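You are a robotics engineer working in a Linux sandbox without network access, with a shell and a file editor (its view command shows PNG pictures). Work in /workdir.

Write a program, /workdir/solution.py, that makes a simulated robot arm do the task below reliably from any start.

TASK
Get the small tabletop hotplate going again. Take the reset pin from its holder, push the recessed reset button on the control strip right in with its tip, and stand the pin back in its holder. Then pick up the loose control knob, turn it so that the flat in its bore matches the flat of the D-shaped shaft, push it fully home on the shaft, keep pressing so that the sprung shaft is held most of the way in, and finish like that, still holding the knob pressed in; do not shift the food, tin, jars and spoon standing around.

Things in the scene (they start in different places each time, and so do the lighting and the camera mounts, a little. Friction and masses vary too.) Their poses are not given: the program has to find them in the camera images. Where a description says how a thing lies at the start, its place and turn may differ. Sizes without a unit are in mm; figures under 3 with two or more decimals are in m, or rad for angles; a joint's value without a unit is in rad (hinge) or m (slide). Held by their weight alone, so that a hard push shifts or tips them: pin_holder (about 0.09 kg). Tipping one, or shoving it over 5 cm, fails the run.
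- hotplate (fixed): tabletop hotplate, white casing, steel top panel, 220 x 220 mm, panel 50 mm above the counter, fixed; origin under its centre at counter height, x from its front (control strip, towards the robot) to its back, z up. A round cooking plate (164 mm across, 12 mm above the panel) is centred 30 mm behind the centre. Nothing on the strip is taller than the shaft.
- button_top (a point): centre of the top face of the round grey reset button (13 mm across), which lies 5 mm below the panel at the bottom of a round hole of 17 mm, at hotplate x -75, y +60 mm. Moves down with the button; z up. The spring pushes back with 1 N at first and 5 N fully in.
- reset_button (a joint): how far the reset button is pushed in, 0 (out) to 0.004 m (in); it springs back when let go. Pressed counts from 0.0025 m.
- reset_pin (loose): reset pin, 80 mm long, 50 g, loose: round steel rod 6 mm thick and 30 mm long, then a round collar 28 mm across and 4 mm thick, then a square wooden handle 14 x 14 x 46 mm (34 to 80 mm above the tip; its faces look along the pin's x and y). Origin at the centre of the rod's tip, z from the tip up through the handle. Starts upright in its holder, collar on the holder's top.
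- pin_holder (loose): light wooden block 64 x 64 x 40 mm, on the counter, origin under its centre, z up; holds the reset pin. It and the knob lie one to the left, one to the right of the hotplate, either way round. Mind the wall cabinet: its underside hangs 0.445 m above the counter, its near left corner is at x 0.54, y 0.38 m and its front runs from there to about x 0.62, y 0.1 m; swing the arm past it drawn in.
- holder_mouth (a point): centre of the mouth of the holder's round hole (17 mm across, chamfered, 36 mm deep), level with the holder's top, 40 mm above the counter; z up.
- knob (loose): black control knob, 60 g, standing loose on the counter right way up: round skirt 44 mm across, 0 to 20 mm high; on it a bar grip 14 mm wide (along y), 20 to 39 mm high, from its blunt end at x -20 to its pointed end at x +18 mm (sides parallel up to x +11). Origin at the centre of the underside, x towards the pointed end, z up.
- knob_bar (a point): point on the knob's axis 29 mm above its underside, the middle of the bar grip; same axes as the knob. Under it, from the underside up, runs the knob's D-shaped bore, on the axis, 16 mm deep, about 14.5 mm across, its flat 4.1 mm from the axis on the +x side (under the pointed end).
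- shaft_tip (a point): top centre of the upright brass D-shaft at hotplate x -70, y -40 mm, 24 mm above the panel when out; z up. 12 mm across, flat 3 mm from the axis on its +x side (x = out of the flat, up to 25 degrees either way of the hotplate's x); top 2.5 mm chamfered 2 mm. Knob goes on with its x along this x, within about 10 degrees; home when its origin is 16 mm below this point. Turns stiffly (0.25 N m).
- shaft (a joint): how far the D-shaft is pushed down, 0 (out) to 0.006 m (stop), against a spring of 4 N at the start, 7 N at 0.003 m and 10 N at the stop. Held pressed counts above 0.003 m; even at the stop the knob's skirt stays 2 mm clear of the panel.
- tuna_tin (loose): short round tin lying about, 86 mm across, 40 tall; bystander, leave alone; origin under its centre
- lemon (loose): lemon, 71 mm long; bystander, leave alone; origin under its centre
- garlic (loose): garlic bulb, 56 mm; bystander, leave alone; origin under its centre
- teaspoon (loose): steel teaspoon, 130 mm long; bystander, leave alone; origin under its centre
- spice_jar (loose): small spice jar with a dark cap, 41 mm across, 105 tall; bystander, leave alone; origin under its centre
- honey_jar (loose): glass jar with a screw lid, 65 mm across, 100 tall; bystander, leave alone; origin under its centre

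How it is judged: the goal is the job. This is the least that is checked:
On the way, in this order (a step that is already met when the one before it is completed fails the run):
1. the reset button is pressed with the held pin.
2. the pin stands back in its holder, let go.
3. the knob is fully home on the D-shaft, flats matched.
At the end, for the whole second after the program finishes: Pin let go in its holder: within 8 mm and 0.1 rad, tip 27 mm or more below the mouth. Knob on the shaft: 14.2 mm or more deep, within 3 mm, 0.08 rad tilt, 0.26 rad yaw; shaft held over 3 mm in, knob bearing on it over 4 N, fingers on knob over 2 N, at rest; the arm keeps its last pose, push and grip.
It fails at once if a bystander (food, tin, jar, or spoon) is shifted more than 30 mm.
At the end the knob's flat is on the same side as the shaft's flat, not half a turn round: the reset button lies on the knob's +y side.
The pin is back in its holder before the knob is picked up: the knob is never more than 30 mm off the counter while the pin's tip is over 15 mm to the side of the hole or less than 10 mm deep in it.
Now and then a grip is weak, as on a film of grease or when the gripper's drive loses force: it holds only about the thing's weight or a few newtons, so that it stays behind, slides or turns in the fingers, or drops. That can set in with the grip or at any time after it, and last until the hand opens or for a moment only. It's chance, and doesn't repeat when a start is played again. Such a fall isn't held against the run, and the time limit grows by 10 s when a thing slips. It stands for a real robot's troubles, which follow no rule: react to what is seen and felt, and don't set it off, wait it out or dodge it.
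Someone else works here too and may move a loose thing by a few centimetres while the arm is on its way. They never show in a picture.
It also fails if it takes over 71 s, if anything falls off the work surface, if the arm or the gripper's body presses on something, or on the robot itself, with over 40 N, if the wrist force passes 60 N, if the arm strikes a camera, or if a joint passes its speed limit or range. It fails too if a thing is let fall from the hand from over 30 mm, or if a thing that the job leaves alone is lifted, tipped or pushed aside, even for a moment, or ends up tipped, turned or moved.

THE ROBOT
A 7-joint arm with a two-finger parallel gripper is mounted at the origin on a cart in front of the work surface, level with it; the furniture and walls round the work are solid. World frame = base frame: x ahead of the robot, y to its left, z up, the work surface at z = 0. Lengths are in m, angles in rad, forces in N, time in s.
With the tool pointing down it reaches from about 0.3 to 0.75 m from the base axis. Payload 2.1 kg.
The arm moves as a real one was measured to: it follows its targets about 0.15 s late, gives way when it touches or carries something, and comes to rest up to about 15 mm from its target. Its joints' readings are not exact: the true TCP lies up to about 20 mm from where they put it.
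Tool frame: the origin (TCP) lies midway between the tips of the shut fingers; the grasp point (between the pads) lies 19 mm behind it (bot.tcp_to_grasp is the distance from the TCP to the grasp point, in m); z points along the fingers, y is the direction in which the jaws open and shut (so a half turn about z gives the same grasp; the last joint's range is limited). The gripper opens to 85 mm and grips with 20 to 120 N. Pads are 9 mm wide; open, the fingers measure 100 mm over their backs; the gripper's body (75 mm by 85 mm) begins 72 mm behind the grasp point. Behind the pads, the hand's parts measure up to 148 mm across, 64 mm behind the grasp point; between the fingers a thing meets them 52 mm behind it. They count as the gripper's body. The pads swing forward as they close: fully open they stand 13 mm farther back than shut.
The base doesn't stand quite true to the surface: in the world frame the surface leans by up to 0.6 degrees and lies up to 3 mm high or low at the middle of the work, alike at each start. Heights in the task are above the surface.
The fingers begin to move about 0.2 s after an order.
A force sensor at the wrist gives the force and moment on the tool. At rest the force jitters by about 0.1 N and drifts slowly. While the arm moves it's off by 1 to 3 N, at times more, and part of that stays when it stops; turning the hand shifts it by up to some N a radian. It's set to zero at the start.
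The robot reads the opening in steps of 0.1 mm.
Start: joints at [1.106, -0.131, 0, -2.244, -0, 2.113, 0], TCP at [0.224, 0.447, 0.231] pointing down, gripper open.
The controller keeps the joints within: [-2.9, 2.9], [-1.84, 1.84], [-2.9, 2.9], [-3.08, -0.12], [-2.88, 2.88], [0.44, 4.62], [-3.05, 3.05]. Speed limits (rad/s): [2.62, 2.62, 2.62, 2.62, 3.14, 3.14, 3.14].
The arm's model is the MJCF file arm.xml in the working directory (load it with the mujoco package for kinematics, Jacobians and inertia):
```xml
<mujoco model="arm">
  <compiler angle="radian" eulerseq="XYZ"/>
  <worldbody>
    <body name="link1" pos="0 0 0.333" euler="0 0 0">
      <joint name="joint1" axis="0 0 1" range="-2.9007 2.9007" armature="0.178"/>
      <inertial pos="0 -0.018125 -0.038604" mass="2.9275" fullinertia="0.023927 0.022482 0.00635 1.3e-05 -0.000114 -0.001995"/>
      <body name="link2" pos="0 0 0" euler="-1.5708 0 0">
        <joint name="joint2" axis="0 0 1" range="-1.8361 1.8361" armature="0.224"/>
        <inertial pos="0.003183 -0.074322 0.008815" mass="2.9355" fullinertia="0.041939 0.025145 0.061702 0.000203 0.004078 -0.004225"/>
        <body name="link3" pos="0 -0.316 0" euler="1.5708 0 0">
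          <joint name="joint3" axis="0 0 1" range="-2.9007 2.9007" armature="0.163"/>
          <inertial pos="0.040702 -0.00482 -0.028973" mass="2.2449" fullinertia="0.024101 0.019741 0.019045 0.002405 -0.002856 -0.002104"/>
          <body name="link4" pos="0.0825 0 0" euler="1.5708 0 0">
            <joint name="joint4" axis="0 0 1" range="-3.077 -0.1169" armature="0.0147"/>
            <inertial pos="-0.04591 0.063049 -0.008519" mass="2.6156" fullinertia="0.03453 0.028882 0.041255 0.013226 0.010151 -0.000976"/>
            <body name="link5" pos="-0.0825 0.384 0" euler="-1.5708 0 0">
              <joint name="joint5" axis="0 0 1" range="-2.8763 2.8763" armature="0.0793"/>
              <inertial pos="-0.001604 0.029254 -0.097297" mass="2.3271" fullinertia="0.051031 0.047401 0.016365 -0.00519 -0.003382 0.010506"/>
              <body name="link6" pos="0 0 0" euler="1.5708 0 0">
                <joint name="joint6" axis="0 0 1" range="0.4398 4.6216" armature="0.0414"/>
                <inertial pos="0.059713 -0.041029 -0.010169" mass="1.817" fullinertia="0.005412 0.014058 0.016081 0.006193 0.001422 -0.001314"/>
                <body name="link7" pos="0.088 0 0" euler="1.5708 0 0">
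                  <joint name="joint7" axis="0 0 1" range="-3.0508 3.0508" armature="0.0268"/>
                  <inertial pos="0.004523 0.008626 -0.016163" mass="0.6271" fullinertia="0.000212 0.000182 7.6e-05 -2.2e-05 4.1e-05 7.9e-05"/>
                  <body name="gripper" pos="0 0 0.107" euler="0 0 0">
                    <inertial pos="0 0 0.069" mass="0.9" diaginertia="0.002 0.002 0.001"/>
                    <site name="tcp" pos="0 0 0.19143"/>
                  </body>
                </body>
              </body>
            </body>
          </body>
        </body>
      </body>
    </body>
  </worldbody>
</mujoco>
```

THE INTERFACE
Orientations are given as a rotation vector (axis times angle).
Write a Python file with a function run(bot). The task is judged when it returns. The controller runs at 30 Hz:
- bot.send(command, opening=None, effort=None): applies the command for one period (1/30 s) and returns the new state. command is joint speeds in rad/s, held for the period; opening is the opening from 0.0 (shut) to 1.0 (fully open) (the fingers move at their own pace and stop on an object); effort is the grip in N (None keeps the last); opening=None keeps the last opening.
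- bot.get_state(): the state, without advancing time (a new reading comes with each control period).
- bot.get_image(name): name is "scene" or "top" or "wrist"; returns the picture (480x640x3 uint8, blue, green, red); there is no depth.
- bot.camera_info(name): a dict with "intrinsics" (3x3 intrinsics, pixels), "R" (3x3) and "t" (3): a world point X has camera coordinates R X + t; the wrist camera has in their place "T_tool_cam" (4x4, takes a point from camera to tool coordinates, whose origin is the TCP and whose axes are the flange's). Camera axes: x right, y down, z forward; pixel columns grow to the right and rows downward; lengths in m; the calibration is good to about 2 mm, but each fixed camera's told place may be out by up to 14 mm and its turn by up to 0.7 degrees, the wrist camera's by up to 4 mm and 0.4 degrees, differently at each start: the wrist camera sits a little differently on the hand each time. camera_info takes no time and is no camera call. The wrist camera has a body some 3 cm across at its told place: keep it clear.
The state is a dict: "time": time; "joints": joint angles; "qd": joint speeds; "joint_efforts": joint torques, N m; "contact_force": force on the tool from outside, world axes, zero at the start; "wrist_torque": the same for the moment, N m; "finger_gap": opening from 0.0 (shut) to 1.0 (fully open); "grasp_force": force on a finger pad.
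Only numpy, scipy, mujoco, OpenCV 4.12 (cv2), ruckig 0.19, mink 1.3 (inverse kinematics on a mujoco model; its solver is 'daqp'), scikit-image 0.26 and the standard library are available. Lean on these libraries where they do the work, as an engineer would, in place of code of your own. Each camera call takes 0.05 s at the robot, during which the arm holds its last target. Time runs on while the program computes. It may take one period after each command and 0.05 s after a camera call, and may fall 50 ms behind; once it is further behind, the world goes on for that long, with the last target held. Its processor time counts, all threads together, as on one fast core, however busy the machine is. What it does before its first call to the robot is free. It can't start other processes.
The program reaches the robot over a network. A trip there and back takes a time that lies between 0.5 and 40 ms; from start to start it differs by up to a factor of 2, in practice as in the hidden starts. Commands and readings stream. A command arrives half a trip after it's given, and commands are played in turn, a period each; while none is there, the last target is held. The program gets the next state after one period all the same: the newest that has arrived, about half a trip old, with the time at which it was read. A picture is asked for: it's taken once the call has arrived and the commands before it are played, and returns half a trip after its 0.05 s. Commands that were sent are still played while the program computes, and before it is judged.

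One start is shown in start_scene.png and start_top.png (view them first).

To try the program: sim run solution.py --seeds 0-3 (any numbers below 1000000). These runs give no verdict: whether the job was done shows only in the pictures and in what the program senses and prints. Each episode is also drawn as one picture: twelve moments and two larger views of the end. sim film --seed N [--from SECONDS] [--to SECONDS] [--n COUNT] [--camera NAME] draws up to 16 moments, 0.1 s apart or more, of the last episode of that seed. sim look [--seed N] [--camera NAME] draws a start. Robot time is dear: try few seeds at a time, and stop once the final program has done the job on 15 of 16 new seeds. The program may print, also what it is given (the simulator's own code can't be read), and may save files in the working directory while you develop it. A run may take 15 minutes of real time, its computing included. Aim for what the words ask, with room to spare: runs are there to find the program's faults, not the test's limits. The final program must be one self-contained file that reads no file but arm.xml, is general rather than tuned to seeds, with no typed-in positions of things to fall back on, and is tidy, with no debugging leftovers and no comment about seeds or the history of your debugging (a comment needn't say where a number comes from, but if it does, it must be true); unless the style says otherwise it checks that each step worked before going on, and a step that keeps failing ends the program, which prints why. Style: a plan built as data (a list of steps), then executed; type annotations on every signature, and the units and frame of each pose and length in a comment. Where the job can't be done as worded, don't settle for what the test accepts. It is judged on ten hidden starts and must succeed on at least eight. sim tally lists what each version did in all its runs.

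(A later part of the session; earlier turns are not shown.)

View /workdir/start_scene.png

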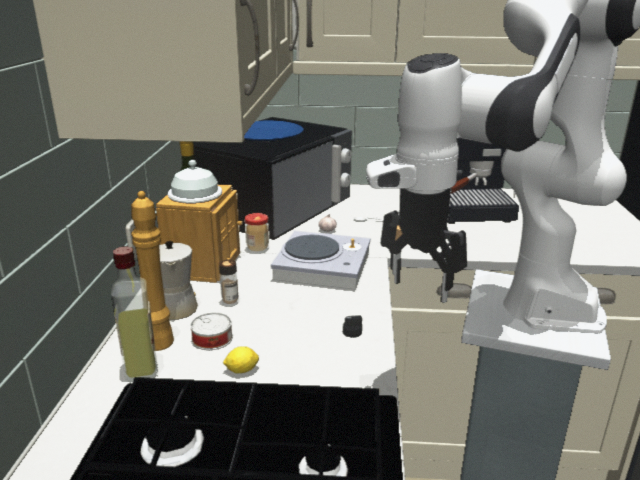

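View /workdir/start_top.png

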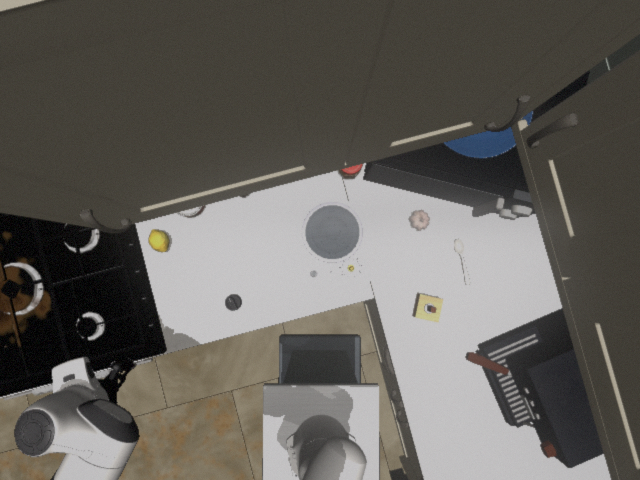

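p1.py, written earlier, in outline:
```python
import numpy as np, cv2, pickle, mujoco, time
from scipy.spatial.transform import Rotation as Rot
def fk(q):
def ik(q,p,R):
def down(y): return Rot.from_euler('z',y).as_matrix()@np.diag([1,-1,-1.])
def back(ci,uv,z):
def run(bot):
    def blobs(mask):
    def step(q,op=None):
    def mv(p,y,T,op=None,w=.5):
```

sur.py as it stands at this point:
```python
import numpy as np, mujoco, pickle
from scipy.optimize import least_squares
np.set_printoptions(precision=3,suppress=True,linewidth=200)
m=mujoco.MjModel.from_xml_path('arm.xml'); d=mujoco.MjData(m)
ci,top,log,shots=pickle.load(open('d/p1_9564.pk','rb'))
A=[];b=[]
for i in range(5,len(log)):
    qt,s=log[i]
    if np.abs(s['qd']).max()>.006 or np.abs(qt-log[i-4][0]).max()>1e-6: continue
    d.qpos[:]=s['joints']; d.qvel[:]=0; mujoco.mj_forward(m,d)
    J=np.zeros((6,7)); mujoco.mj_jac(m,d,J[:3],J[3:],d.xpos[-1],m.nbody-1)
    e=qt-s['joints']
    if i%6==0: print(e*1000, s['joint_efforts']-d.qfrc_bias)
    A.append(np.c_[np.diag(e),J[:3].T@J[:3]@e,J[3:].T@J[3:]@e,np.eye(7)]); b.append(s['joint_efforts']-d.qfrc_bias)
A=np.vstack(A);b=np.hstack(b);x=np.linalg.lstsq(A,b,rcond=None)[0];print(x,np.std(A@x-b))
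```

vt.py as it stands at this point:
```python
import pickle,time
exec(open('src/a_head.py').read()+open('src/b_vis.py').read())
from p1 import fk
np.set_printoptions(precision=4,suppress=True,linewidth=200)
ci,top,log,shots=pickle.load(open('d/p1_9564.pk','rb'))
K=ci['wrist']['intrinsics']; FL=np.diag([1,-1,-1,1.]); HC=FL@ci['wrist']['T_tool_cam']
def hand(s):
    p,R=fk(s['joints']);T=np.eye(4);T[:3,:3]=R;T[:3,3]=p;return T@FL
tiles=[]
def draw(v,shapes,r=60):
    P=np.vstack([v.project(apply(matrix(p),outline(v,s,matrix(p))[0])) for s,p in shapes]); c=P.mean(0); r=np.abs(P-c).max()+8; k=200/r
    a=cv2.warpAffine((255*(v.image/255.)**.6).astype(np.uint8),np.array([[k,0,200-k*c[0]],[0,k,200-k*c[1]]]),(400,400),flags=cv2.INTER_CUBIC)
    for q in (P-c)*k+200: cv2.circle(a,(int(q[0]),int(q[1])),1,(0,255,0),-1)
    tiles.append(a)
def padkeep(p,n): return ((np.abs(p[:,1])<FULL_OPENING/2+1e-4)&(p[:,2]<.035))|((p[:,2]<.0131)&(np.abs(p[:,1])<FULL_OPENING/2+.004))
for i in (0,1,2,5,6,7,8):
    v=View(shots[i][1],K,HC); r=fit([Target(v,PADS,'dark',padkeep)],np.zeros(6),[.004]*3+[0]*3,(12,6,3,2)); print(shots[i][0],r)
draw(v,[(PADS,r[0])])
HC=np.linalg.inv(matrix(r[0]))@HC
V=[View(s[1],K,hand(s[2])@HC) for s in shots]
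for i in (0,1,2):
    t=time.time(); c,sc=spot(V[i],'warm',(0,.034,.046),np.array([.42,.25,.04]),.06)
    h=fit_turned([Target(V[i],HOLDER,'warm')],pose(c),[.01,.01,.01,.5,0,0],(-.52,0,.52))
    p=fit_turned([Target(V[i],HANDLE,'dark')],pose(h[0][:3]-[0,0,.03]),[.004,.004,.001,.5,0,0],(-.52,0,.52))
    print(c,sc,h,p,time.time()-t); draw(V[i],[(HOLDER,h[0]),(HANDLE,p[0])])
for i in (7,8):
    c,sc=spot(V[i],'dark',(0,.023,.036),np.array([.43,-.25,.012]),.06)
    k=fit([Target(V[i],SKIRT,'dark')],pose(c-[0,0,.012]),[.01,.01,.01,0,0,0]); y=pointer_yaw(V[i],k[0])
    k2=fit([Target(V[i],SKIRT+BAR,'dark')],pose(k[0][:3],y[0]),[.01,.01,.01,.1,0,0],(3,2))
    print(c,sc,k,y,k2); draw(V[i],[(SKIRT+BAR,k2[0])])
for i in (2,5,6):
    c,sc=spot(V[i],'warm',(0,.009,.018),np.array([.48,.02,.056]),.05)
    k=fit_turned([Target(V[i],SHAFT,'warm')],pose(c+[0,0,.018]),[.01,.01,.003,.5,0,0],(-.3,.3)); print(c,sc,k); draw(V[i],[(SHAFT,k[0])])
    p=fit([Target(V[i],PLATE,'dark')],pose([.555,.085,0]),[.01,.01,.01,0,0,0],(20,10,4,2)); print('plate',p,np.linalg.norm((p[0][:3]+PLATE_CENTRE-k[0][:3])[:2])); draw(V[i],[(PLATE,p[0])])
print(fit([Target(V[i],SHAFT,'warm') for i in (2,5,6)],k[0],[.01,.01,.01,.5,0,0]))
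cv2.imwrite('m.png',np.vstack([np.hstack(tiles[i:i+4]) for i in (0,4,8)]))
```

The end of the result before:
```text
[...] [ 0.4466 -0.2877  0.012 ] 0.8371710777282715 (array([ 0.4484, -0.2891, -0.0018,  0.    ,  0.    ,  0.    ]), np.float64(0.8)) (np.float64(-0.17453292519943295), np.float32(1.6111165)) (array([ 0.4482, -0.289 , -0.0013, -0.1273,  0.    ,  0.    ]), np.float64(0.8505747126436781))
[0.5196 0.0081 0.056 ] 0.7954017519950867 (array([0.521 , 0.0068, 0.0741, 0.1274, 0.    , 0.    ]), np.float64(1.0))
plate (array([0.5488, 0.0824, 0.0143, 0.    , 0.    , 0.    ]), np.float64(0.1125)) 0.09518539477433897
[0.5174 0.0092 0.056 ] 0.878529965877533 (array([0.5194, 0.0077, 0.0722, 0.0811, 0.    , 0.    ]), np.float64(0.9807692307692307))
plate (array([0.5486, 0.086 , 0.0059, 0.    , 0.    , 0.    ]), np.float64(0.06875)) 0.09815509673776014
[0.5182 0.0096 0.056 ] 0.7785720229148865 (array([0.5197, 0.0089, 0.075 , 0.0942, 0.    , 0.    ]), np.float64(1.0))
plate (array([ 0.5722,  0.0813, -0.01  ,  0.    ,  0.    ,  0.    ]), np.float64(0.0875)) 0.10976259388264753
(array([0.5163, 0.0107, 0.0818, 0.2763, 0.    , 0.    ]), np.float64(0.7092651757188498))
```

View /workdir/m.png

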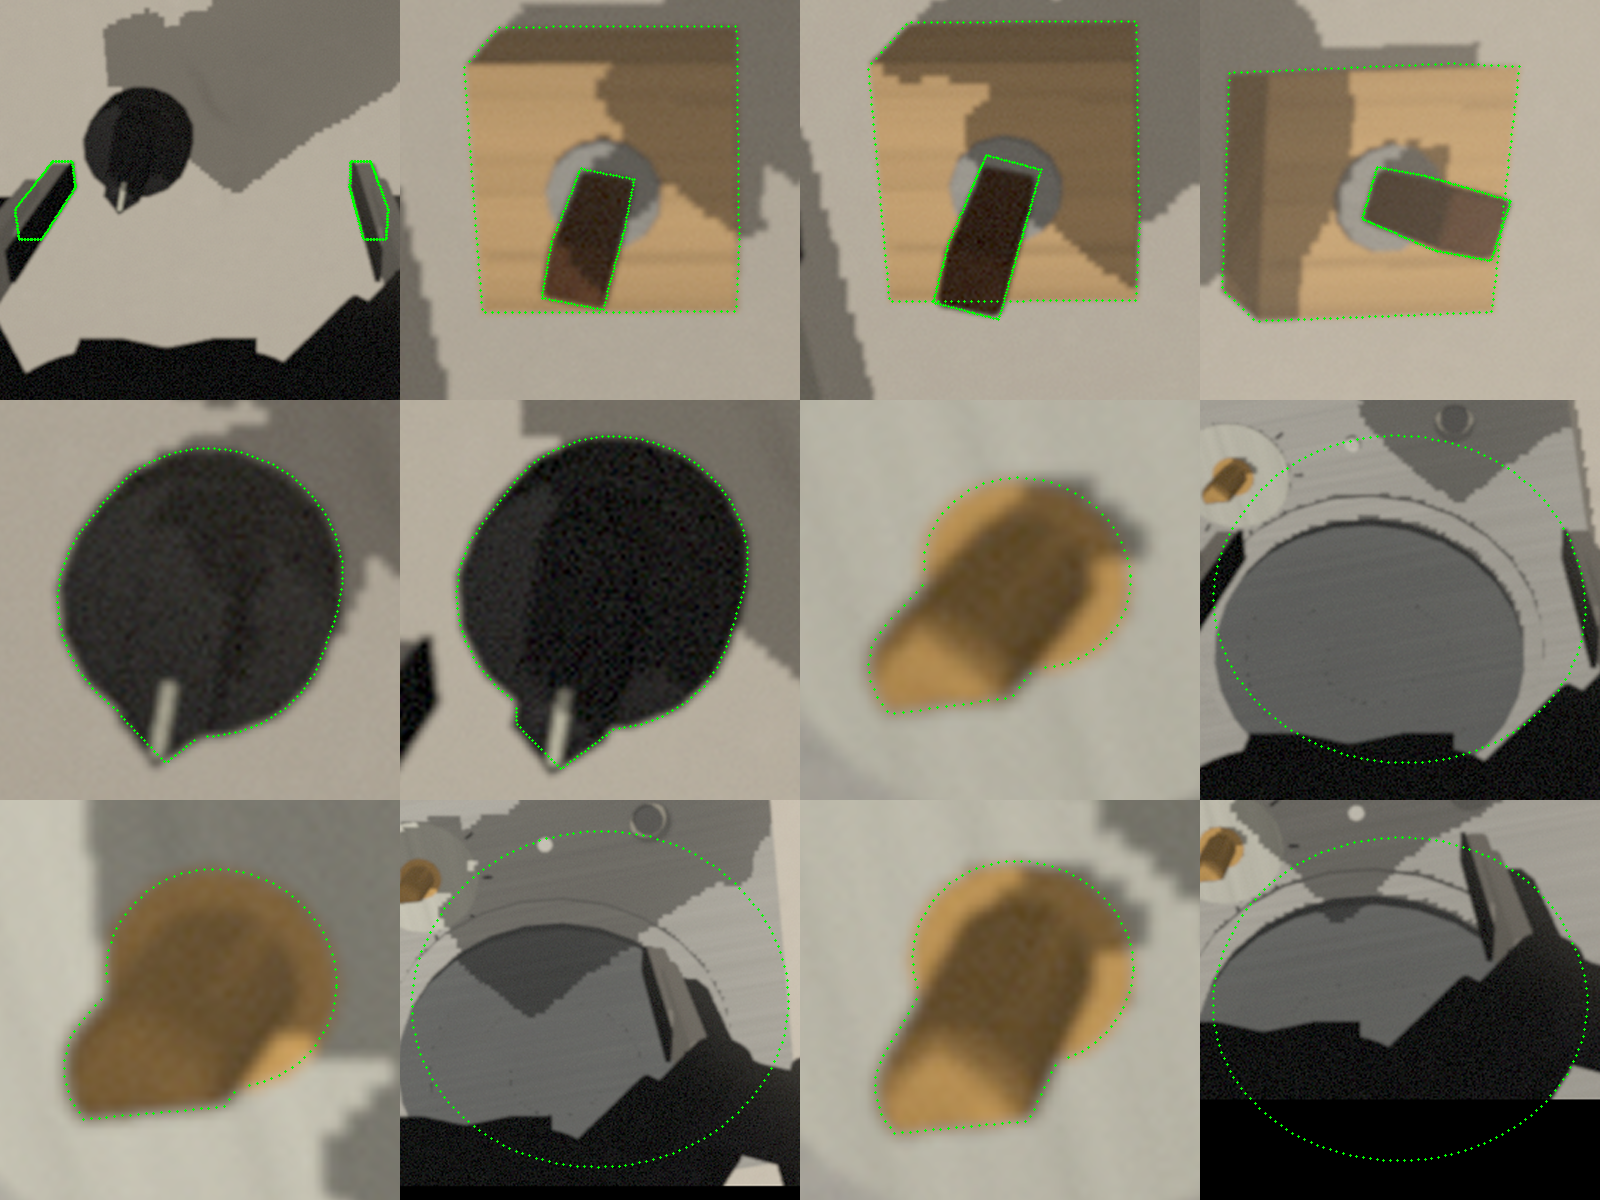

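```bash
cd /workdir; cat > src/c_arm.py <<'E'

# ---------------------------------------------------------------- arm

PERIOD = 1 / 30
TOOL_TO_HAND = np.diag([1.0, -1.0, -1.0, 1.0])
# The arm's own controller, as identified from its motion: springs and dampers on the
# joints (N m/rad, N m s/rad) and on the flange (N/m, N m/rad; N s/m, N m s/rad).
JOINT_SPRING = np.diag([40.0, 30, 50, 25, 35, 25, 10])
JOINT_DAMPER = np.diag([4.0, 6, 5, 5, 3, 2, 1])
FLANGE_SPRING = np.diag([750.0] * 3 + [15.0] * 3)
FLANGE_DAMPER = np.diag([37.0] * 3 + [2.0] * 3)
JOINT_FRICTION = np.array([0.8, 0.9, 0.9, 0.7, 0.7, 0.8, 0.35])     # N m
DELAY_PERIODS = 3
COMMAND_LIMIT = 0.75 * np.array([2.62] * 4 + [3.14] * 3)            # rad/s


class Arm:
    """Servo that makes the soft, sticky arm follow poses of the hand (origin: the TCP)."""

    def __init__(self, bot: Any) -> None:
        self.bot = bot
        self.model = mujoco.MjModel.from_xml_path("arm.xml")
        self.data = mujoco.MjData(self.model)
        self.ik = mink.Configuration(self.model)
        self.tcp_task = mink.FrameTask("tcp", "site", position_cost=1.0, orientation_cost=0.3)
        self.elbow_task = mink.PostureTask(self.model, cost=[0, 0, 0.02, 0, 0, 0, 0])
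        self.elbow_task.set_target(np.zeros(7))
        self.state = bot.get_state()
        self.sent = self.state["joints"].copy()     # the arm's joint target, rad
        self.speed = np.zeros(7)                    # of the wanted joints, rad/s
        self.trim = np.zeros(7)                     # integral term, N m
        self.ik.update(self.sent)
        self.wanted = deque([self.sent] * (DELAY_PERIODS + 1), maxlen=DELAY_PERIODS + 1)
        self.goal = self.here()                     # the hand's wanted pose
        self.opening = FULL_OPENING                 # m
        self.effort = 60.0                          # N
        self.watch: Callable[[], None] | None = None    # called every period

    def hand(self) -> Array:
        """4x4 transform from the hand to the world, by the joint readings."""
        self.data.qpos[:] = self.state["joints"]
        mujoco.mj_kinematics(self.model, self.data)
        T = np.eye(4)
        T[:3, :3], T[:3, 3] = self.data.site_xmat[0].reshape(3, 3), self.data.site_xpos[0]
        return T @ TOOL_TO_HAND

    def here(self) -> Array:
        """The hand's pose, by the joint readings."""
        T = self.hand()
        return pose(T[:3, 3], *Rotation.from_matrix(T[:3, :3]).as_euler("ZYX"))

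    def gap(self) -> float:
        """Distance between the pads (m)."""
        return self.state["finger_gap"] * FULL_OPENING

    def step(self, goal: Array, soft: Sequence[int] = ()) -> None:
        """Follow a pose for one period; along the `soft` world axes the arm gives way."""
        self.goal = goal.copy()
        self.tcp_task.set_target(mink.SE3.from_matrix(matrix(goal) @ TOOL_TO_HAND))
        for _ in range(2):
            velocity = mink.solve_ik(self.ik, [self.tcp_task, self.elbow_task], 1.0, "daqp", damping=1e-7)
            self.ik.integrate_inplace(velocity, 1.0)
        q = self.ik.q
        speed = (q - self.wanted[-1]) / PERIOD
        acceleration = (speed - self.speed) / PERIOD * (not soft)
        self.speed = speed
        self.wanted.append(q)

        model, data = self.model, self.data
        data.qpos[:] = q
        mujoco.mj_fwdPosition(model, data)
        flange, tcp, inertial = np.zeros((6, 7)), np.zeros((6, 7)), np.zeros(7)
        mujoco.mj_jacBody(model, data, flange[:3], flange[3:], model.body("gripper").id)
        mujoco.mj_jacSite(model, data, tcp[:3], tcp[3:], 0)
        mujoco.mj_mulM(model, data, inertial, acceleration)
        error = self.wanted[0] - self.state["joints"]
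        error -= np.linalg.pinv(tcp)[:, list(soft)] @ tcp[list(soft)] @ error
        self.trim = np.clip(self.trim + PERIOD * JOINT_FRICTION * np.tanh(error / 0.002), -2.0, 2.0)
        torque = (inertial + (JOINT_DAMPER + flange.T @ FLANGE_DAMPER @ flange) @ speed + self.trim
                  + 0.8 * JOINT_FRICTION * np.tanh((error + 0.3 * speed) / 0.001))
        target = q + 0.3 * error + np.linalg.solve(JOINT_SPRING + flange.T @ FLANGE_SPRING @ flange, torque)
        target = np.clip(target, model.jnt_range[:, 0] + 0.02, model.jnt_range[:, 1] - 0.02)
        command = np.clip((target - self.sent) / PERIOD, -COMMAND_LIMIT, COMMAND_LIMIT)
        self.sent = self.sent + command * PERIOD
        self.state = self.bot.send(command, opening=self.opening / FULL_OPENING, effort=self.effort)
        if self.watch:
            self.watch()

    def wait(self, seconds: float) -> None:
        """Keep following the present goal."""
        for _ in range(round(seconds / PERIOD)):
            self.step(self.goal)

    def move(self, *path: Array, settle: float | None = 0.002) -> None:
        """Move through poses in straight lines with rounded corners.

        settle: how near the last pose the hand must come to rest (m); None does not wait.
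        """
        generator = ruckig.Ruckig(6, PERIOD)
        now, out = ruckig.InputParameter(6), ruckig.OutputParameter(6)
        now.current_position = self.goal
        now.max_velocity = [0.4, 0.4, 0.25, 1.5, 1.0, 1.0]
        now.max_acceleration = [1.0, 1.0, 1.0, 4.0, 3.0, 3.0]
        now.max_jerk = [6.0, 6.0, 6.0, 25.0, 20.0, 20.0]
        now.synchronization = ruckig.Synchronization.Phase
        for i, waypoint in enumerate(path):
            now.target_position = waypoint
            while True:
                result = generator.update(now, out)
                out.pass_to_input(now)
                self.step(np.array(out.new_position))
                left = out.trajectory.duration - out.time
                if result != ruckig.Result.Working or (i < len(path) - 1 and left < 0.2):
                    break
        if settle is not None:
            self.settle(settle)

    def settle(self, tolerance: float) -> None:
        """Wait, for a second at most, until the hand rests near its goal (m)."""
        self.wait(DELAY_PERIODS * PERIOD)
        for _ in range(round(1.0 / PERIOD)):
            before = self.state["joints"]
            self.step(self.goal)
            still = np.abs(self.state["joints"] - before).max() < 0.0005
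            if still and np.linalg.norm(self.hand()[:3, 3] - self.goal[:3]) < tolerance:
                return

E
cat > src/x_exp.py <<'E'
import pickle
def run(bot):
    np.set_printoptions(precision=1,suppress=True,linewidth=200)
    arm=Arm(bot); ci={n:bot.camera_info(n) for n in('top','wrist')}; log=[]; arm.watch=lambda: log.append((arm.goal,arm.here(),arm.state,arm.sent))
    c=ci['top']; T=np.eye(4); T[:3,:3]=c['R']; T[:3,3]=c['t']; top=View(bot.get_image('top'),c['intrinsics'],np.linalg.inv(T))
    p,_=spot(top,'dark',(0,.082,.095),np.array([.55,.04,.062]),.16)
    s,_=spot(top,'warm',(0,.009,.018),p+[-.1,-.04,-.005],.045)
    shots=[]
    def go(x,y,z,yaw=0):
        t=arm.state['time']; arm.move(pose([s[0]+x,s[1]+y,z],yaw)); t2=arm.state['time']
        im=bot.get_image('wrist'); arm.state=bot.get_state(); shots.append((im,arm.hand(),arm.state))
        print(x,y,z,'%.2f'%(t2-t),(arm.here()-arm.goal)*1000,arm.state['contact_force'])
    for a in [(-.03,0,.14),(-.03,0,.105),(.04,0,.105),(0,0,.105),(0,.04,.105),(0,0,.105),(0,-.04,.105),(0,0,.105),(-.04,0,.105),(0,0,.105),(0,0,.14),(0,0,.105),(0,0,.105,.4),(0,0,.105),(0,0,.105,-.4),(0,0,.105)]: go(*a)
    pickle.dump((ci,top.image,p,s,shots,log),open('d/exp_%d.pk'%(p[1]*1000),'wb'))
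E
cat src/a_head.py src/b_vis.py src/c_arm.py src/x_exp.py > p2.py; sim run p2.py --seeds 11,22; ls d
```

```text
seed 11: ran (17.77 s)
  peaks (forces smoothed over 0.04 s; joint_speed as a share of its limit): {'wrist_N': 1.99, 'joint_speed': 0.43}
  printed:
    -0.03 0 0.14 1.93 [-0.9 -0.9 -0.5 -0.9  3.3 -0.3] [-1.4  1.1 -0.1]
    -0.03 0 0.105 1.57 [-0.3 -0.4 -1.2 -0.1  2.8  0.1] [-1.1  0.6  0.3]
    0.04 0 0.105 0.87 [-1.4 -0.1 -0.5 -1.5  6.2  0.2] [-1.1  1.   0.3]
    0 0 0.105 0.73 [-1.3  0.5 -0.   0.8 -0.6 -0. ] [-1.3  0.9 -0.1]
    0 0.04 0.105 0.80 [-0.9 -0.3  0.6  0.1 -0.4  0. ] [-1.6  1.2  0.4]
    0 0 0.105 0.80 [-0.2  0.6  0.   3.7  0.4  0.1] [-1.3  1.3  0.3]
    0 -0.04 0.105 0.80 [ 0.7  0.8 -0.4  3.8  0.3  0.2] [-1.1  0.9 -0.3]
    0 0 0.105 0.87 [-0.3 -0.2 -1.2 -4.5  3.7  0.1] [-1.5  0.8  0.4]
    -0.04 0 0.105 0.73 [-1.1  0.2  0.5  0.8 -5.4 -0.1] [-1.   1.1  0.3]
    0 0 0.105 0.73 [-0.9 -0.8  0.1  1.1  1.7  0.1] [-1.2  1.4 -0. ]
    0 0 0.14 1.03 [-1.2 -0.2 -0.4 -0.   3.9  0.1] [-1.1  0.7  0. ]
    0 0 0.105 0.77 [ 1.8  0.1 -0.   0.5 -6.7 -0.2] [-1.1  0.7  0.4]
    0 0 0.105 0.97 [-0.1  0.3 -0.3  0.3  0.6  0.3] [-0.9  0.4  0.2]
    0 0 0.105 0.97 [-0.1  0.1 -0.3 -7.3  0.6  0. ] [-1.5  1.1  0.5]
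    0 0 0.105 0.97 [-0.1  0.1 -0.3 -7.1  0.6 -0.2] [-1.4  1.6  0.2]
    0 0 0.105 0.97 [-0.1  0.1 -0.3  5.2  0.6  0. ] [-1.4  1.1  0.2]
seed 22: ran (17.76 s)
  peaks (forces smoothed over 0.04 s; joint_speed as a share of its limit): {'wrist_N': 1.98, 'joint_speed': 0.43}
  printed:
    -0.03 0 0.14 1.99 [-0.8 -1.  -0.4 -0.   3.  -0.1] [-0.1  1.4  0.4]
    -0.03 0 0.105 1.20 [ 0.4 -0.5 -1.9 -0.5  0.4  0. ] [-0.3  1.6  0.1]
    0.04 0 0.105 0.87 [-0.7 -0.2 -0.8 -1.   6.2  0.4] [-0.2  1.6  0.6]
    0 0 0.105 0.73 [-1.   0.5 -0.1  0.1 -0.7 -0.1] [0.  1.5 0.3]
    0 0.04 0.105 0.80 [ 0.  -0.3 -0.2 -0.3 -0.2 -0. ] [-0.   1.3 -0.1]
    0 0 0.105 0.80 [-0.8  0.6  0.5  3.9  0.6  0.2] [-0.4  1.6 -0.1]
    0 -0.04 0.105 0.80 [ 0.7  0.8 -0.2  3.6 -0.2  0.2] [-0.6  1.3 -0. ]
    0 0 0.105 1.13 [-0.   0.3 -1.1 -1.6  1.4  0. ] [-0.4  1.1  0.1]
    -0.04 0 0.105 0.73 [-1.3 -0.1  0.9  0.5 -5.9 -0.5] [0.1 1.6 0.3]
    0 0 0.105 0.73 [-0.9 -0.3  0.4 -0.3  1.   0.1] [-0.3  1.2 -0. ]
    0 0 0.14 1.03 [-1.  -0.2 -0.2 -0.1  3.7  0.3] [-0.2  1.6 -0.2]
    0 0 0.105 0.77 [ 1.7 -0.   0.2  0.2 -7.  -0.5] [-0.6  1.3 -0.2]
    0 0 0.105 0.97 [ 0.   0.1  0.1  0.4 -0.1 -0. ] [-0.7  1.1  0.2]
    0 0 0.105 0.97 [ 0.   0.1  0.1 -7.6 -0.1  0. ] [-0.6  1.2 -0. ]
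    0 0 0.105 0.97 [ 0.   0.1  0.1 -7.3 -0.1  0. ] [0.4 1.3 0.3]
    0 0 0.105 0.97 [ 0.   0.1  0.1  5.1 -0.1  0. ] [-0.2  1.6 -0.2]
seed 11 drawn, picture: /workdir/pics/film_5_11.png
seed 22 drawn, picture: /workdir/pics/film_5_22.png
2 run
closed.png
exp_-2.pk
exp_-9.pk
p1_9564.pk
```

```bash
cd /workdir; cat > vlib.py <<'E'
tiles=[]
def draw(v,shapes,txt=''):
    P=np.vstack([v.project(apply(matrix(p),outline(v,s,matrix(p))[0])) for s,p in shapes]); c=(P.max(0)+P.min(0))/2; r=np.abs(P-c).max()+12; k=160/r
    a=cv2.warpAffine((255*(v.image/255.)**.7).astype(np.uint8),np.array([[k,0,160-k*c[0]],[0,k,160-k*c[1]]]),(320,320),flags=cv2.INTER_CUBIC)
    for q in (P[::2]-c)*k+160: cv2.circle(a,(int(q[0]),int(q[1])),1,(0,255,0),-1)
    cv2.putText(a,txt,(3,14),0,.45,(255,255,0),1); tiles.append(a)
def save(n=5,f='m.png'):
    while len(tiles)%n: tiles.append(tiles[0]*0)
    cv2.imwrite(f,np.vstack([np.hstack(tiles[i:i+n]) for i in range(0,len(tiles),n)]))
np.set_printoptions(precision=1,suppress=True,linewidth=200)
E
cat > vt2.py <<'E'
import pickle,time
exec(open('src/a_head.py').read()+open('src/b_vis.py').read()+open('vlib.py').read())
def padkeep(p,n): return ((np.abs(p[:,1])<FULL_OPENING/2+1e-4)&(p[:,2]<.035))|((p[:,2]<.0131)&(np.abs(p[:,1])<FULL_OPENING/2+.004))
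for f in ('exp_-2','exp_-9'):
    ci,top,p,s,shots,log=pickle.load(open(f'd/{f}.pk','rb'))
    K=ci['wrist']['intrinsics']; HC=np.diag([1,-1,-1,1.])@ci['wrist']['T_tool_cam']
    for sh in shots[:4]:
        v=View(sh[0],K,HC); r=fit([Target(v,PADS,'dark',padkeep)],np.zeros(6),[.004]*3+[0]*3,(12,6,3,2)); print(r[0]*1000,r[1])
    draw(v,[(PADS,r[0])]); HC=np.linalg.inv(matrix(r[0]))@HC
    yaw=np.arctan2(*(p-s)[1::-1])-np.arctan2(.04,.1); print('top',s*1000,np.degrees(yaw))
    for i,sh in enumerate(shots):
        v=View(sh[0],K,sh[1]@HC)
        c,sc=spot(v,'warm',(0,.009,.018),s,.06)
        k=fit_turned([Target(v,SHAFT,'warm')],pose(c+[0,0,.018],yaw),[.01,.01,.003,.5,0,0],(-.3,.3))
        g=pose(k[0][:3]-apply(matrix(pose([0,0,0],yaw)),SHAFT_TIP),yaw)
        SH=[a+SHAFT_TIP for a in SHAFT]
        pl=fit([Target(v,PLATE,'dark'),Target(v,SH,'warm',lambda p,n:p[:,2]<.06)],g,[.01,.01,.01,.1,0,0],(10,5,3,2))
        k2=fit([Target(v,SHAFT,'warm')],pose([*k[0][:2],.074],k[0][3]),[.01,.01,0,.5,0,0])
        print(i,'%.2f'%sc,k2[0][:2]*1000,'%.1f %.2f'%(np.degrees(k[0][3]),k[1]),'| z %.1f'%(k[0][2]*1000),apply(matrix(pl[0]),SHAFT_TIP)*1000,'%.1f %.2f'%(np.degrees(pl[0][3]),pl[1]))
        if i in(0,1,2,3): draw(v,[(SHAFT,k[0])])
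        if i in(0,1,2,3,4): draw(v,[(PLATE+SH,pl[0])])
save()
E
python vt2.py
```

View /workdir/m.png

```text
[3.  1.  0.3 0.  0.  0. ] 0.8695652173913043
[2.9 1.  0.1 0.  0.  0. ] 0.8448275862068966
[3.1 0.9 0.5 0.  0.  0. ] 0.8434782608695652
[3.  1.  0.4 0.  0.  0. ] 0.8793103448275862
top [484.4 -16.4  57. ] -14.787710801005765
0 0.81 [514.5 -26.5] -11.7 1.00 | z 70.1 [522.4 -27.8  59.2] -14.0 0.38
1 0.76 [514.7 -25.4] -11.7 1.00 | z 73.5 [520.6 -26.5  64.3] -13.2 0.35
2 0.94 [511.7 -26.3] -10.7 0.99 | z 72.5 [514.6 -27.3  63.7] -13.5 0.40
3 0.82 [513.4 -25.9] -12.5 1.00 | z 72.8 [517.7 -26.9  64.9] -13.5 0.39
4 0.79 [513.9 -26.4] -10.5 1.00 | z 73.3 [507.3 -22.7  88.1] -18.1 0.28
5 0.82 [513.2 -26.1] -12.8 0.99 | z 73.0 [518.4 -27.2  63.1] -13.7 0.35
6 0.82 [512.5 -25.5] -12.6 0.98 | z 72.7 [515.3 -25.2  68.1] -13.8 0.41
7 0.82 [513.  -25.2] -11.2 1.00 | z 72.8 [518.2 -26.3  62.8] -13.6 0.36
8 0.74 [515.7 -25.2] -12.8 1.00 | z 74.5 [517.1 -25.5  71.8] -15.5 0.32
9 0.82 [513.2 -25.8] -11.7 1.00 | z 72.5 [516.8 -26.6  66.4] -13.5 0.39
10 0.87 [513.4 -26.8] -12.9 1.00 | z 70.4 [518.  -27.8  63.1] -13.7 0.44
11 0.82 [513.  -25.6] -11.8 0.99 | z 72.9 [517.9 -26.7  63.6] -13.6 0.35
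12 0.83 [513.  -24.4] -11.8 0.99 | z 73.1 [520.3 -23.7  58.3] -14.9 0.23
13 0.82 [513.2 -25.8] -11.4 1.00 | z 73.1 [516.4 -26.6  66.9] -13.4 0.38
14 0.83 [512.9 -27.1] -11.1 0.99 | z 72.6 [518.2 -29.9  61.6] -13.7 0.37
15 0.82 [513.2 -25.8] -11.5 1.00 | z 72.3 [517.3 -26.7  65.1] -13.5 0.41
[1.4 0.3 0.3 0.  0.  0. ] 0.9130434782608695
[1.3 0.3 0.2 0.  0.  0. ] 0.896551724137931
[ 1.4  0.2 -0.1  0.   0.   0. ] 0.8620689655172413
[1.3 0.3 0.2 0.  0.  0. ] 0.896551724137931
top [492.  -35.2  57. ] -7.780728475130828
0 0.84 [508.2 -43.6] -19.4 1.00 | z 71.9 [512.1 -44.4  65.3] -5.7 0.41
1 0.80 [508.  -42.1] -17.9 1.00 | z 73.4 [512.1 -42.8  66.2] -5.4 0.42
2 0.97 [505.7 -43.3] -19.8 1.00 | z 73.7 [505.9 -43.5  73. ] -5.5 0.45
3 0.86 [507.4 -42.7] -18.0 0.99 | z 75.1 [507.6 -42.8  73.1] -7.5 0.38
4 0.82 [507.9 -43.4] -18.8 1.00 | z 74.5 [508.4 -43.8  72.5] -4.9 0.47
5 0.87 [507.2 -43. ] -18.8 0.99 | z 74.9 [508.  -43.3  71.6] -7.6 0.41
6 0.87 [506.2 -42.4] -19.0 0.99 | z 74.5 [506.8 -42.4  72.5] -7.8 0.40
7 0.87 [507.1 -42.7] -17.7 0.99 | z 74.9 [506.7 -42.8  74.6] -7.4 0.39
8 0.78 [509.3 -42. ] -20.0 1.00 | z 74.2 [513.3 -42.8  67. ] -5.0 0.39
9 0.87 [507.2 -42.6] -20.1 1.00 | z 74.6 [509.2 -43.3  68.7] -6.8 0.42
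10 0.91 [507.2 -43.9] -18.4 0.99 | z 72.6 [509.8 -44.7  66.5] -7.3 0.41
11 0.87 [506.9 -42.6] -18.0 0.99 | z 75.0 [505.1 -42.3  78.5] -3.5 0.37
12 0.87 [507.2 -41.5] -19.9 0.96 | z 74.1 [507.9 -41.5  72.2] -7.7 0.38
13 0.87 [507.2 -42.7] -18.6 1.00 | z 74.6 [507.8 -42.9  72.2] -7.6 0.39
14 0.86 [506.7 -43.7] -19.2 1.00 | z 73.7 [507.2 -44.1  72.7] -10.6 0.36
15 0.87 [507.2 -42.7] -19.3 0.99 | z 74.9 [507.8 -42.9  72.2] -7.5 0.39
```

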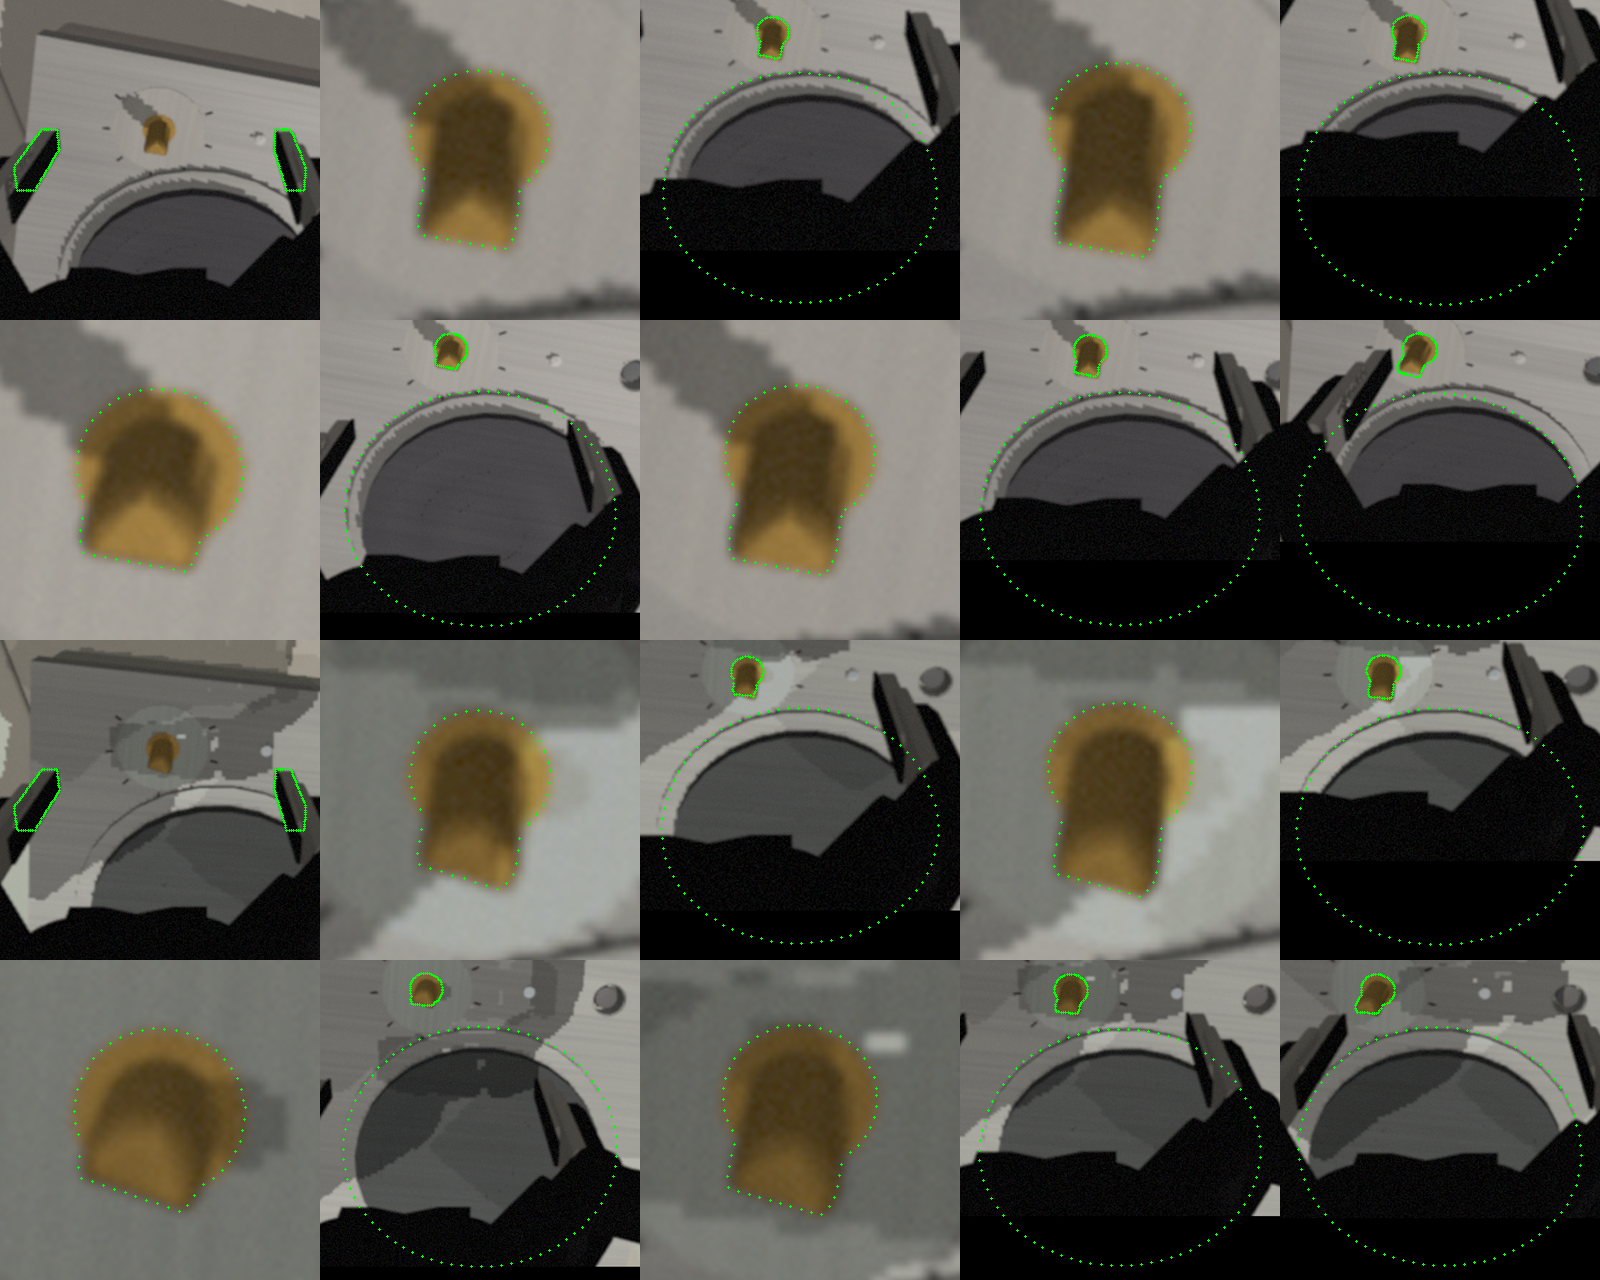

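```bash
cd /workdir; cat > vt3.py <<'E'
import pickle,time
exec(open('src/a_head.py').read()+open('src/b_vis.py').read()+open('vlib.py').read())
def padkeep(p,n): return ((np.abs(p[:,1])<FULL_OPENING/2+1e-4)&(p[:,2]<.035))|((p[:,2]<.0131)&(np.abs(p[:,1])<FULL_OPENING/2+.004))
for f in ('exp_-2','exp_-9'):
    ci,top,p,s,shots,log=pickle.load(open(f'd/{f}.pk','rb'))
    K=ci['wrist']['intrinsics']; HC=np.diag([1,-1,-1,1.])@ci['wrist']['T_tool_cam']; print(K.ravel())
    v=View(shots[1][0],K,HC); r=fit([Target(v,PADS,'dark',padkeep)],np.zeros(6),[.004]*3+[0]*3,(12,6,3,2)); HC=np.linalg.inv(matrix(r[0]))@HC
    yaw=np.arctan2(*(p-s)[1::-1])-np.arctan2(.04,.1)
    V=[View(sh[0],K,sh[1]@HC) for sh in shots]
    c,sc=spot(V[2],'warm',(0,.009,.018),s+[0,0,.007],.06)
    k=fit([Target(v,SHAFT,'warm') for v in V],pose(c+[0,0,.018],yaw),[.01,.01,.01,.5,0,0]); print('all',k[0]*1000,k[1])
    k1=fit([Target(v,SHAFT,'warm') for v in V],k[0],[.01,.01,.01,.5,.05,.05]); print('tilt',k1[0]*1000,k1[1])
    for ids in ((1,2),(0,2),(4,6),(12,14),(2,8)):
        k2=fit([Target(V[i],SHAFT,'warm') for i in ids],pose(c+[0,0,.012],yaw),[.01,.01,.01,.5,0,0]); print(ids,k2[0]*1000,k2[1])
    SH=[a+SHAFT_TIP for a in SHAFT]
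    for R in (.072,.073,.074,.075):
      for zb in (.054,.058):
        PL=[prism(circle(R,48)+PLATE_CENTRE[:2],zb,.062)]
        g=pose(k[0][:3]-apply(matrix(pose([0,0,0],yaw)),SHAFT_TIP),yaw)
        ts=[Target(V[i],PL,'dark',lambda p,n,i=i:V[i].project(apply(matrix(g),p))[:,1]<420) for i in (0,2,4,10)]+[Target(V[i],SH,'warm',lambda p,n:p[:,2]<.06) for i in (0,2,4,10)]
        pl=fit(ts,g,[.01,.01,.01,.1,.03,.03],(6,3,2)); print(R,zb,apply(matrix(pl[0]),SHAFT_TIP)*1000,np.degrees(pl[0][3:]),'%.2f'%pl[1])
        if R==.074 and zb==.054: draw(V[2],[(PL+SH,pl[0])]);draw(V[0],[(PL+SH,pl[0])])
save(2)
E
python vt3.py
```

```text
[383.3   0.  317.7   0.  383.3 241.6   0.    0.    1. ]
all [509.8 -25.1  81.1 -26.1   0.    0. ] 0.6507263922518159
tilt [ 509.2  -24.7   81.2 -290.2  -40.   -14.7] 0.676039119804401
(1, 2) [508.8 -24.9  83.5  89.6   0.    0. ] 0.6933962264150944
(0, 2) [ 509.8  -25.7   81.5 -109.4    0.     0. ] 0.676923076923077
(4, 6) [512.3 -25.6  75.9 -30.9   0.    0. ] 0.6889952153110048
(12, 14) [509.2 -24.9  82.4  87.1   0.    0. ] 0.8679245283018868
(2, 8) [508.4 -24.5  84.7  85.7   0.    0. ] 0.568075117370892
0.072 0.054 [509.6 -25.   84.6] [-11.6   0.9  -1.1] 0.58
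0.072 0.058 [512.9 -24.7  78.3] [-12.4   2.2  -3.9] 0.60
0.073 0.054 [508.8 -25.8  84.6] [-10.9  -0.9   1.1] 0.57
0.073 0.058 [513.2 -25.5  76. ] [-11.7  -0.3  -2. ] 0.66
0.074 0.054 [508.2 -26.1  81.6] [-10.9  -6.2   1.8] 0.53
0.074 0.058 [512.  -26.2  76.2] [-10.9  -2.8   0.2] 0.61
0.075 0.054 [506.2 -25.   76.1] [-11.7 -17.4   0.3] 0.47
0.075 0.058 [510.1 -25.8  76.4] [-11.1  -7.5   0.4] 0.58
[383.3   0.  317.7   0.  383.3 241.6   0.    0.    1. ]
all [ 504.7  -42.2   79.6 -419.6    0.     0. ] 0.6629560915275201
tilt [ 504.2  -41.7   79.9 -321.   -34.6  -13.9] 0.7005649717514124
(1, 2) [ 504.1  -41.6   80.5 -440.5    0.     0. ] 0.6019417475728155
(0, 2) [ 503.5  -42.5   82.9 -485.1    0.     0. ] 0.8526315789473684
(4, 6) [ 506.5  -42.5   76.6 -312.2    0.     0. ] 0.6811594202898551
(12, 14) [ 504.   -41.9   81.2 -488.     0.     0. ] 0.9082125603864735
(2, 8) [ 503.2  -41.4   83.3 -507.     0.     0. ] 0.5625
0.072 0.054 [504.4 -42.4  83.3] [-6.7  1.2 -0.7] 0.58
0.072 0.058 [506.  -41.8  80.9] [-7.2  4.  -3. ] 0.57
0.073 0.054 [504.4 -44.   81.8] [-5.7 -0.5  2.7] 0.53
0.073 0.058 [505.8 -42.6  78.9] [-6.5  0.9 -1.2] 0.58
0.074 0.054 [503.9 -45.6  80.8] [-4.7 -2.8  6.7] 0.45
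0.074 0.058 [507.  -44.   75.3] [-5.7 -1.2  1.5] 0.62
0.075 0.054 [504.7 -47.5  76.6] [-4.  -5.1 10.9] 0.34
0.075 0.058 [505.7 -45.5  76.8] [-4.4 -2.9  5.6] 0.49
```

```bash
cd /workdir; cat > vt4.py <<'E'
import pickle,time
exec(open('src/a_head.py').read()+open('src/b_vis.py').read()+open('vlib.py').read())
np.set_printoptions(precision=2)
ci,top,log,shots=pickle.load(open('d/p1_9564.pk','rb'))
v=View(shots[0][1],ci['wrist']['intrinsics'],np.eye(4))
for a,b in (((525,50),(560,380)),((5,158),(270,91))):
    a,b=np.array(a,float),np.array(b,float); P=np.linspace(a,b,60); d=(b-a)/np.linalg.norm(b-a); n=np.array([-d[1],d[0]])
    e,dr=find_edges(v,'dark',P,np.tile(n,(60,1)),6); o=(e-P)@n; u=np.linspace(-1,1,60); print(np.polyfit(u,o,2), np.std(o-np.polyval(np.polyfit(u,o,2),u)),dr.mean())
def padkeep(p,n): return ((np.abs(p[:,1])<FULL_OPENING/2+1e-4)&(p[:,2]<.035))|((p[:,2]<.0131)&(np.abs(p[:,1])<FULL_OPENING/2+.004))
from p1 import fk
for f in ('exp_-2','exp_-9'):
    ci,top,p,s,shots,log=pickle.load(open(f'd/{f}.pk','rb'))
    K=ci['wrist']['intrinsics']; HC=np.diag([1,-1,-1,1.])@ci['wrist']['T_tool_cam']
    v=View(shots[1][0],K,HC); r=fit([Target(v,PADS,'dark',padkeep)],np.zeros(6),[.004]*3+[0]*3,(12,6,3,2)); HC=np.linalg.inv(matrix(r[0]))@HC
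    yaw=np.arctan2(*(p-s)[1::-1])-np.arctan2(.04,.1)
    V=[View(sh[0],K,sh[1]@HC) for sh in shots]; U=[]
    for v in V:
        c,sc=spot(v,'warm',(0,.009,.018),s,.06)
        k=fit_turned([Target(v,SHAFT,'warm')],pose(c+[0,0,.018],yaw),[.01,.01,.02,.5,0,0],(-.3,.3))
        U.append(v.project(k[0][:3]-[0,0,.015]))
    print(np.array(U).T)
    def res(x,mode):
        o=[]
        for sh,u in zip(shots,U):
            H=sh[1]; C=HC.copy(); KK=K.copy()
            if mode==1: 
                P=matrix(np.r_[0,0,0,x[3:6]]); C=P@HC   # rotate about the TCP
            if mode==2:
                pp,R=fk(sh[2]['joints']+np.r_[0,x[3:9]]); H=np.eye(4);H[:3,:3]=R@np.diag([1,-1,-1]);H[:3,3]=pp
            o.append(View(None,KK,H@C).project(x[:3])-u)
        return np.r_[np.ravel(o),x[3:]*5]
    for mode in (0,1,2):
        r=least_squares(res,np.r_[.51,-.03,.06,np.zeros(6)],args=(mode,)); print(mode,r.x*1000,r.fun[:32].std()); print(r.fun[:32].reshape(-1,2).T)
E
python vt4.py
```

```text
[-0.03  1.51  3.14] 0.14323267674008897 1.2924923
[ 0.18 -0.24  0.25] 0.22987923339956487 0.5621236
[[286.71 283.13 278.09 279.82 217.19 279.03 343.33 282.12 283.21 282.02 284.17 280.76 265.21 280.96 298.05 280.42]
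 [332.8  360.67 255.85 317.5  317.24 315.74 313.87 316.85 373.5  316.79 294.68 312.05 307.67 315.97 318.17 315.8 ]]
0 [509.81 -25.12  66.05   0.     0.     0.     0.     0.     0.  ] 0.7382911565810064
[[ 0.99 -0.61  0.74  0.   -1.25  0.4   1.49 -1.09 -0.99 -0.06  1.43 -0.3  -0.61 -0.14  0.29 -0.14]
 [-0.95 -0.58  0.64 -0.06 -0.81  0.14  1.21  0.53 -1.35  0.2  -0.73  0.47  0.18  0.22 -0.02  0.22]]
1 [509.45 -24.86  63.12 -11.16  28.75  17.81   0.     0.     0.  ] 0.454447048722432
[[ 0.57 -0.1   0.25  0.08 -0.83  0.47  0.86 -1.   -0.41 -0.01  0.61 -0.28 -0.29 -0.08 -0.05 -0.07]
 [ 0.56 -0.47  0.42 -0.25  0.21 -0.05 -0.22  0.25 -0.95 -0.03  0.59  0.22  0.39 -0.02 -0.68 -0.  ]]
2 [495.8  -15.01  50.95  32.29  11.64   5.71  22.86 -23.8  -17.25] 0.24068355754755433
[[-0.    0.07  0.06  0.19  0.1   0.49  0.1  -0.95 -0.03  0.01  0.   -0.08 -0.06 -0.02 -0.04 -0.  ]
 [ 0.2  -0.02 -0.26 -0.15 -0.06  0.01 -0.12  0.34 -0.4   0.05 -0.07  0.31  0.22  0.07 -0.19  0.07]]
[[287.66 284.91 279.31 281.39 216.81 280.56 345.88 281.4  285.24 282.69 285.04 282.33 274.83 282.1  290.81 281.83]
 [313.6  338.15 230.25 294.98 294.36 293.98 291.03 294.02 352.73 294.32 274.17 289.5  287.58 293.13 295.69 293.01]]
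0 [504.49 -42.18  64.94   0.     0.     0.     0.     0.     0.  ] 0.7384233761789851
[[ 1.18 -1.14  0.92 -0.26 -0.98  0.37  1.22 -0.13 -1.23 -0.21  1.71 -0.36 -0.48 -0.22  0.18 -0.19]
 [-0.79  0.14  0.67 -0.19 -1.    0.07  1.46  0.14 -1.21  0.05 -0.45  0.47 -0.22  0.09  0.18  0.06]]
1 [504.08 -41.36  62.96 -13.75  21.71  25.88   0.     0.     0.  ] 0.3986627299829817
[[ 0.55 -0.39  0.22 -0.14 -0.75  0.47  0.72  0.02 -0.4  -0.12  0.51 -0.32 -0.25 -0.13 -0.14 -0.1 ]
 [ 0.3   0.12  0.58 -0.35  0.37 -0.04 -0.23 -0.06 -0.98 -0.1   0.56  0.28  0.31 -0.09 -0.62 -0.09]]
2 [493.86 -28.18  53.14  25.14  16.83   3.64  28.59 -18.44 -22.04] 0.1827726529609399
[[ 0.05 -0.16 -0.04 -0.05  0.08  0.47  0.08  0.07  0.04 -0.1  -0.07 -0.1  -0.02 -0.08 -0.04 -0.05]
 [ 0.05  0.56 -0.06 -0.27  0.01 -0.   -0.    0.02 -0.46 -0.04  0.02  0.36 -0.16 -0.02  0.05 -0.04]]
```

```bash
cd /workdir; cat > vt5.py <<'E'
src=open('vt.py').read().split("for i in (0,1,2):")[0]; exec(src)
for i in (0,1,2,3,6):
    c,sc=spot(V[i],'warm',(0,.034,.046),np.array([.44,.23,.04]),.06)
    h=fit_turned([Target(V[i],HOLDER,'warm')],pose(c),[.01,.01,.01,.5,0,0],(-.52,0,.52))
    print(i,fit([Target(V[i],HOLDER,'warm')],h[0],[.01,.01,.02,.5,.1,.1],(3,2,2)))
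SH=[a+SHAFT_TIP for a in SHAFT]
for i in (2,5):
  for R,zb in ((.072,.054),(.072,.056),(.073,.056),(.074,.056),(.074,.058),(.074,.061)):
    PL=[prism(circle(R,48)+PLATE_CENTRE[:2],zb,.062)]
    g=pose(np.array([.519,.008,.076])-apply(matrix(pose([0,0,0],.2)),SHAFT_TIP),.2)
    pl=fit([Target(V[i],PL,'dark'),Target(V[i],SH,'warm',lambda p,n:p[:,2]<.06)],g,[.01,.01,.01,.1,.05,.05],(8,4,3,2)); print(i,R,zb,apply(matrix(pl[0]),SHAFT_TIP),pl[0][3:],'%.2f'%pl[1])
    if R==.072 and zb==.054: draw(V[i],[(PL+SH,pl[0])])
cv2.imwrite('m.png',np.hstack(tiles[1:]))
E
python vt5.py | tail -17
```

```text
0 (array([ 0.4477,  0.2273,  0.046 ,  0.0198, -0.021 , -0.0027]), np.float64(0.98125))
1 (array([ 0.4461,  0.2286,  0.046 ,  0.0224, -0.0225, -0.0018]), np.float64(0.94375))
2 (array([ 0.4463,  0.2245,  0.0425,  0.0137, -0.0284, -0.0185]), np.float64(0.98125))
3 (array([ 0.4463,  0.2245,  0.0425,  0.0145, -0.0279, -0.0175]), np.float64(0.9875))
6 (array([ 0.4447,  0.2256,  0.0413,  0.0163, -0.0275, -0.0272]), np.float64(0.9125))
2 0.072 0.054 [0.518  0.01   0.0812] [ 0.1734 -0.0109 -0.0239] 0.77
2 0.072 0.056 [0.5183 0.009  0.0788] [ 0.1841 -0.0316 -0.0321] 0.76
2 0.073 0.056 [0.519  0.0095 0.0797] [ 0.1751 -0.0052 -0.0212] 0.65
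2 0.074 0.056 [0.5196 0.0085 0.0785] [0.1715 0.0071 0.0031] 0.54
2 0.074 0.058 [0.5197 0.0084 0.0776] [ 0.1779 -0.0032 -0.0083] 0.57
2 0.074 0.061 [0.5201 0.0078 0.0753] [ 0.1893 -0.0234 -0.0256] 0.62
5 0.072 0.054 [0.5164 0.0094 0.0804] [ 0.184  -0.0254  0.0127] 0.58
5 0.072 0.056 [0.517  0.0097 0.0785] [ 0.179  -0.0172 -0.0234] 0.58
5 0.073 0.056 [0.5145 0.0075 0.0823] [ 0.2227 -0.099   0.1067] 0.53
5 0.074 0.056 [0.5151 0.009  0.0854] [ 0.2089 -0.0313  0.0985] 0.51
5 0.074 0.058 [0.5154 0.0089 0.0839] [ 0.2122 -0.0386  0.0798] 0.53
5 0.074 0.061 [0.5157 0.0084 0.081 ] [ 0.2179 -0.0573  0.0593] 0.54
```

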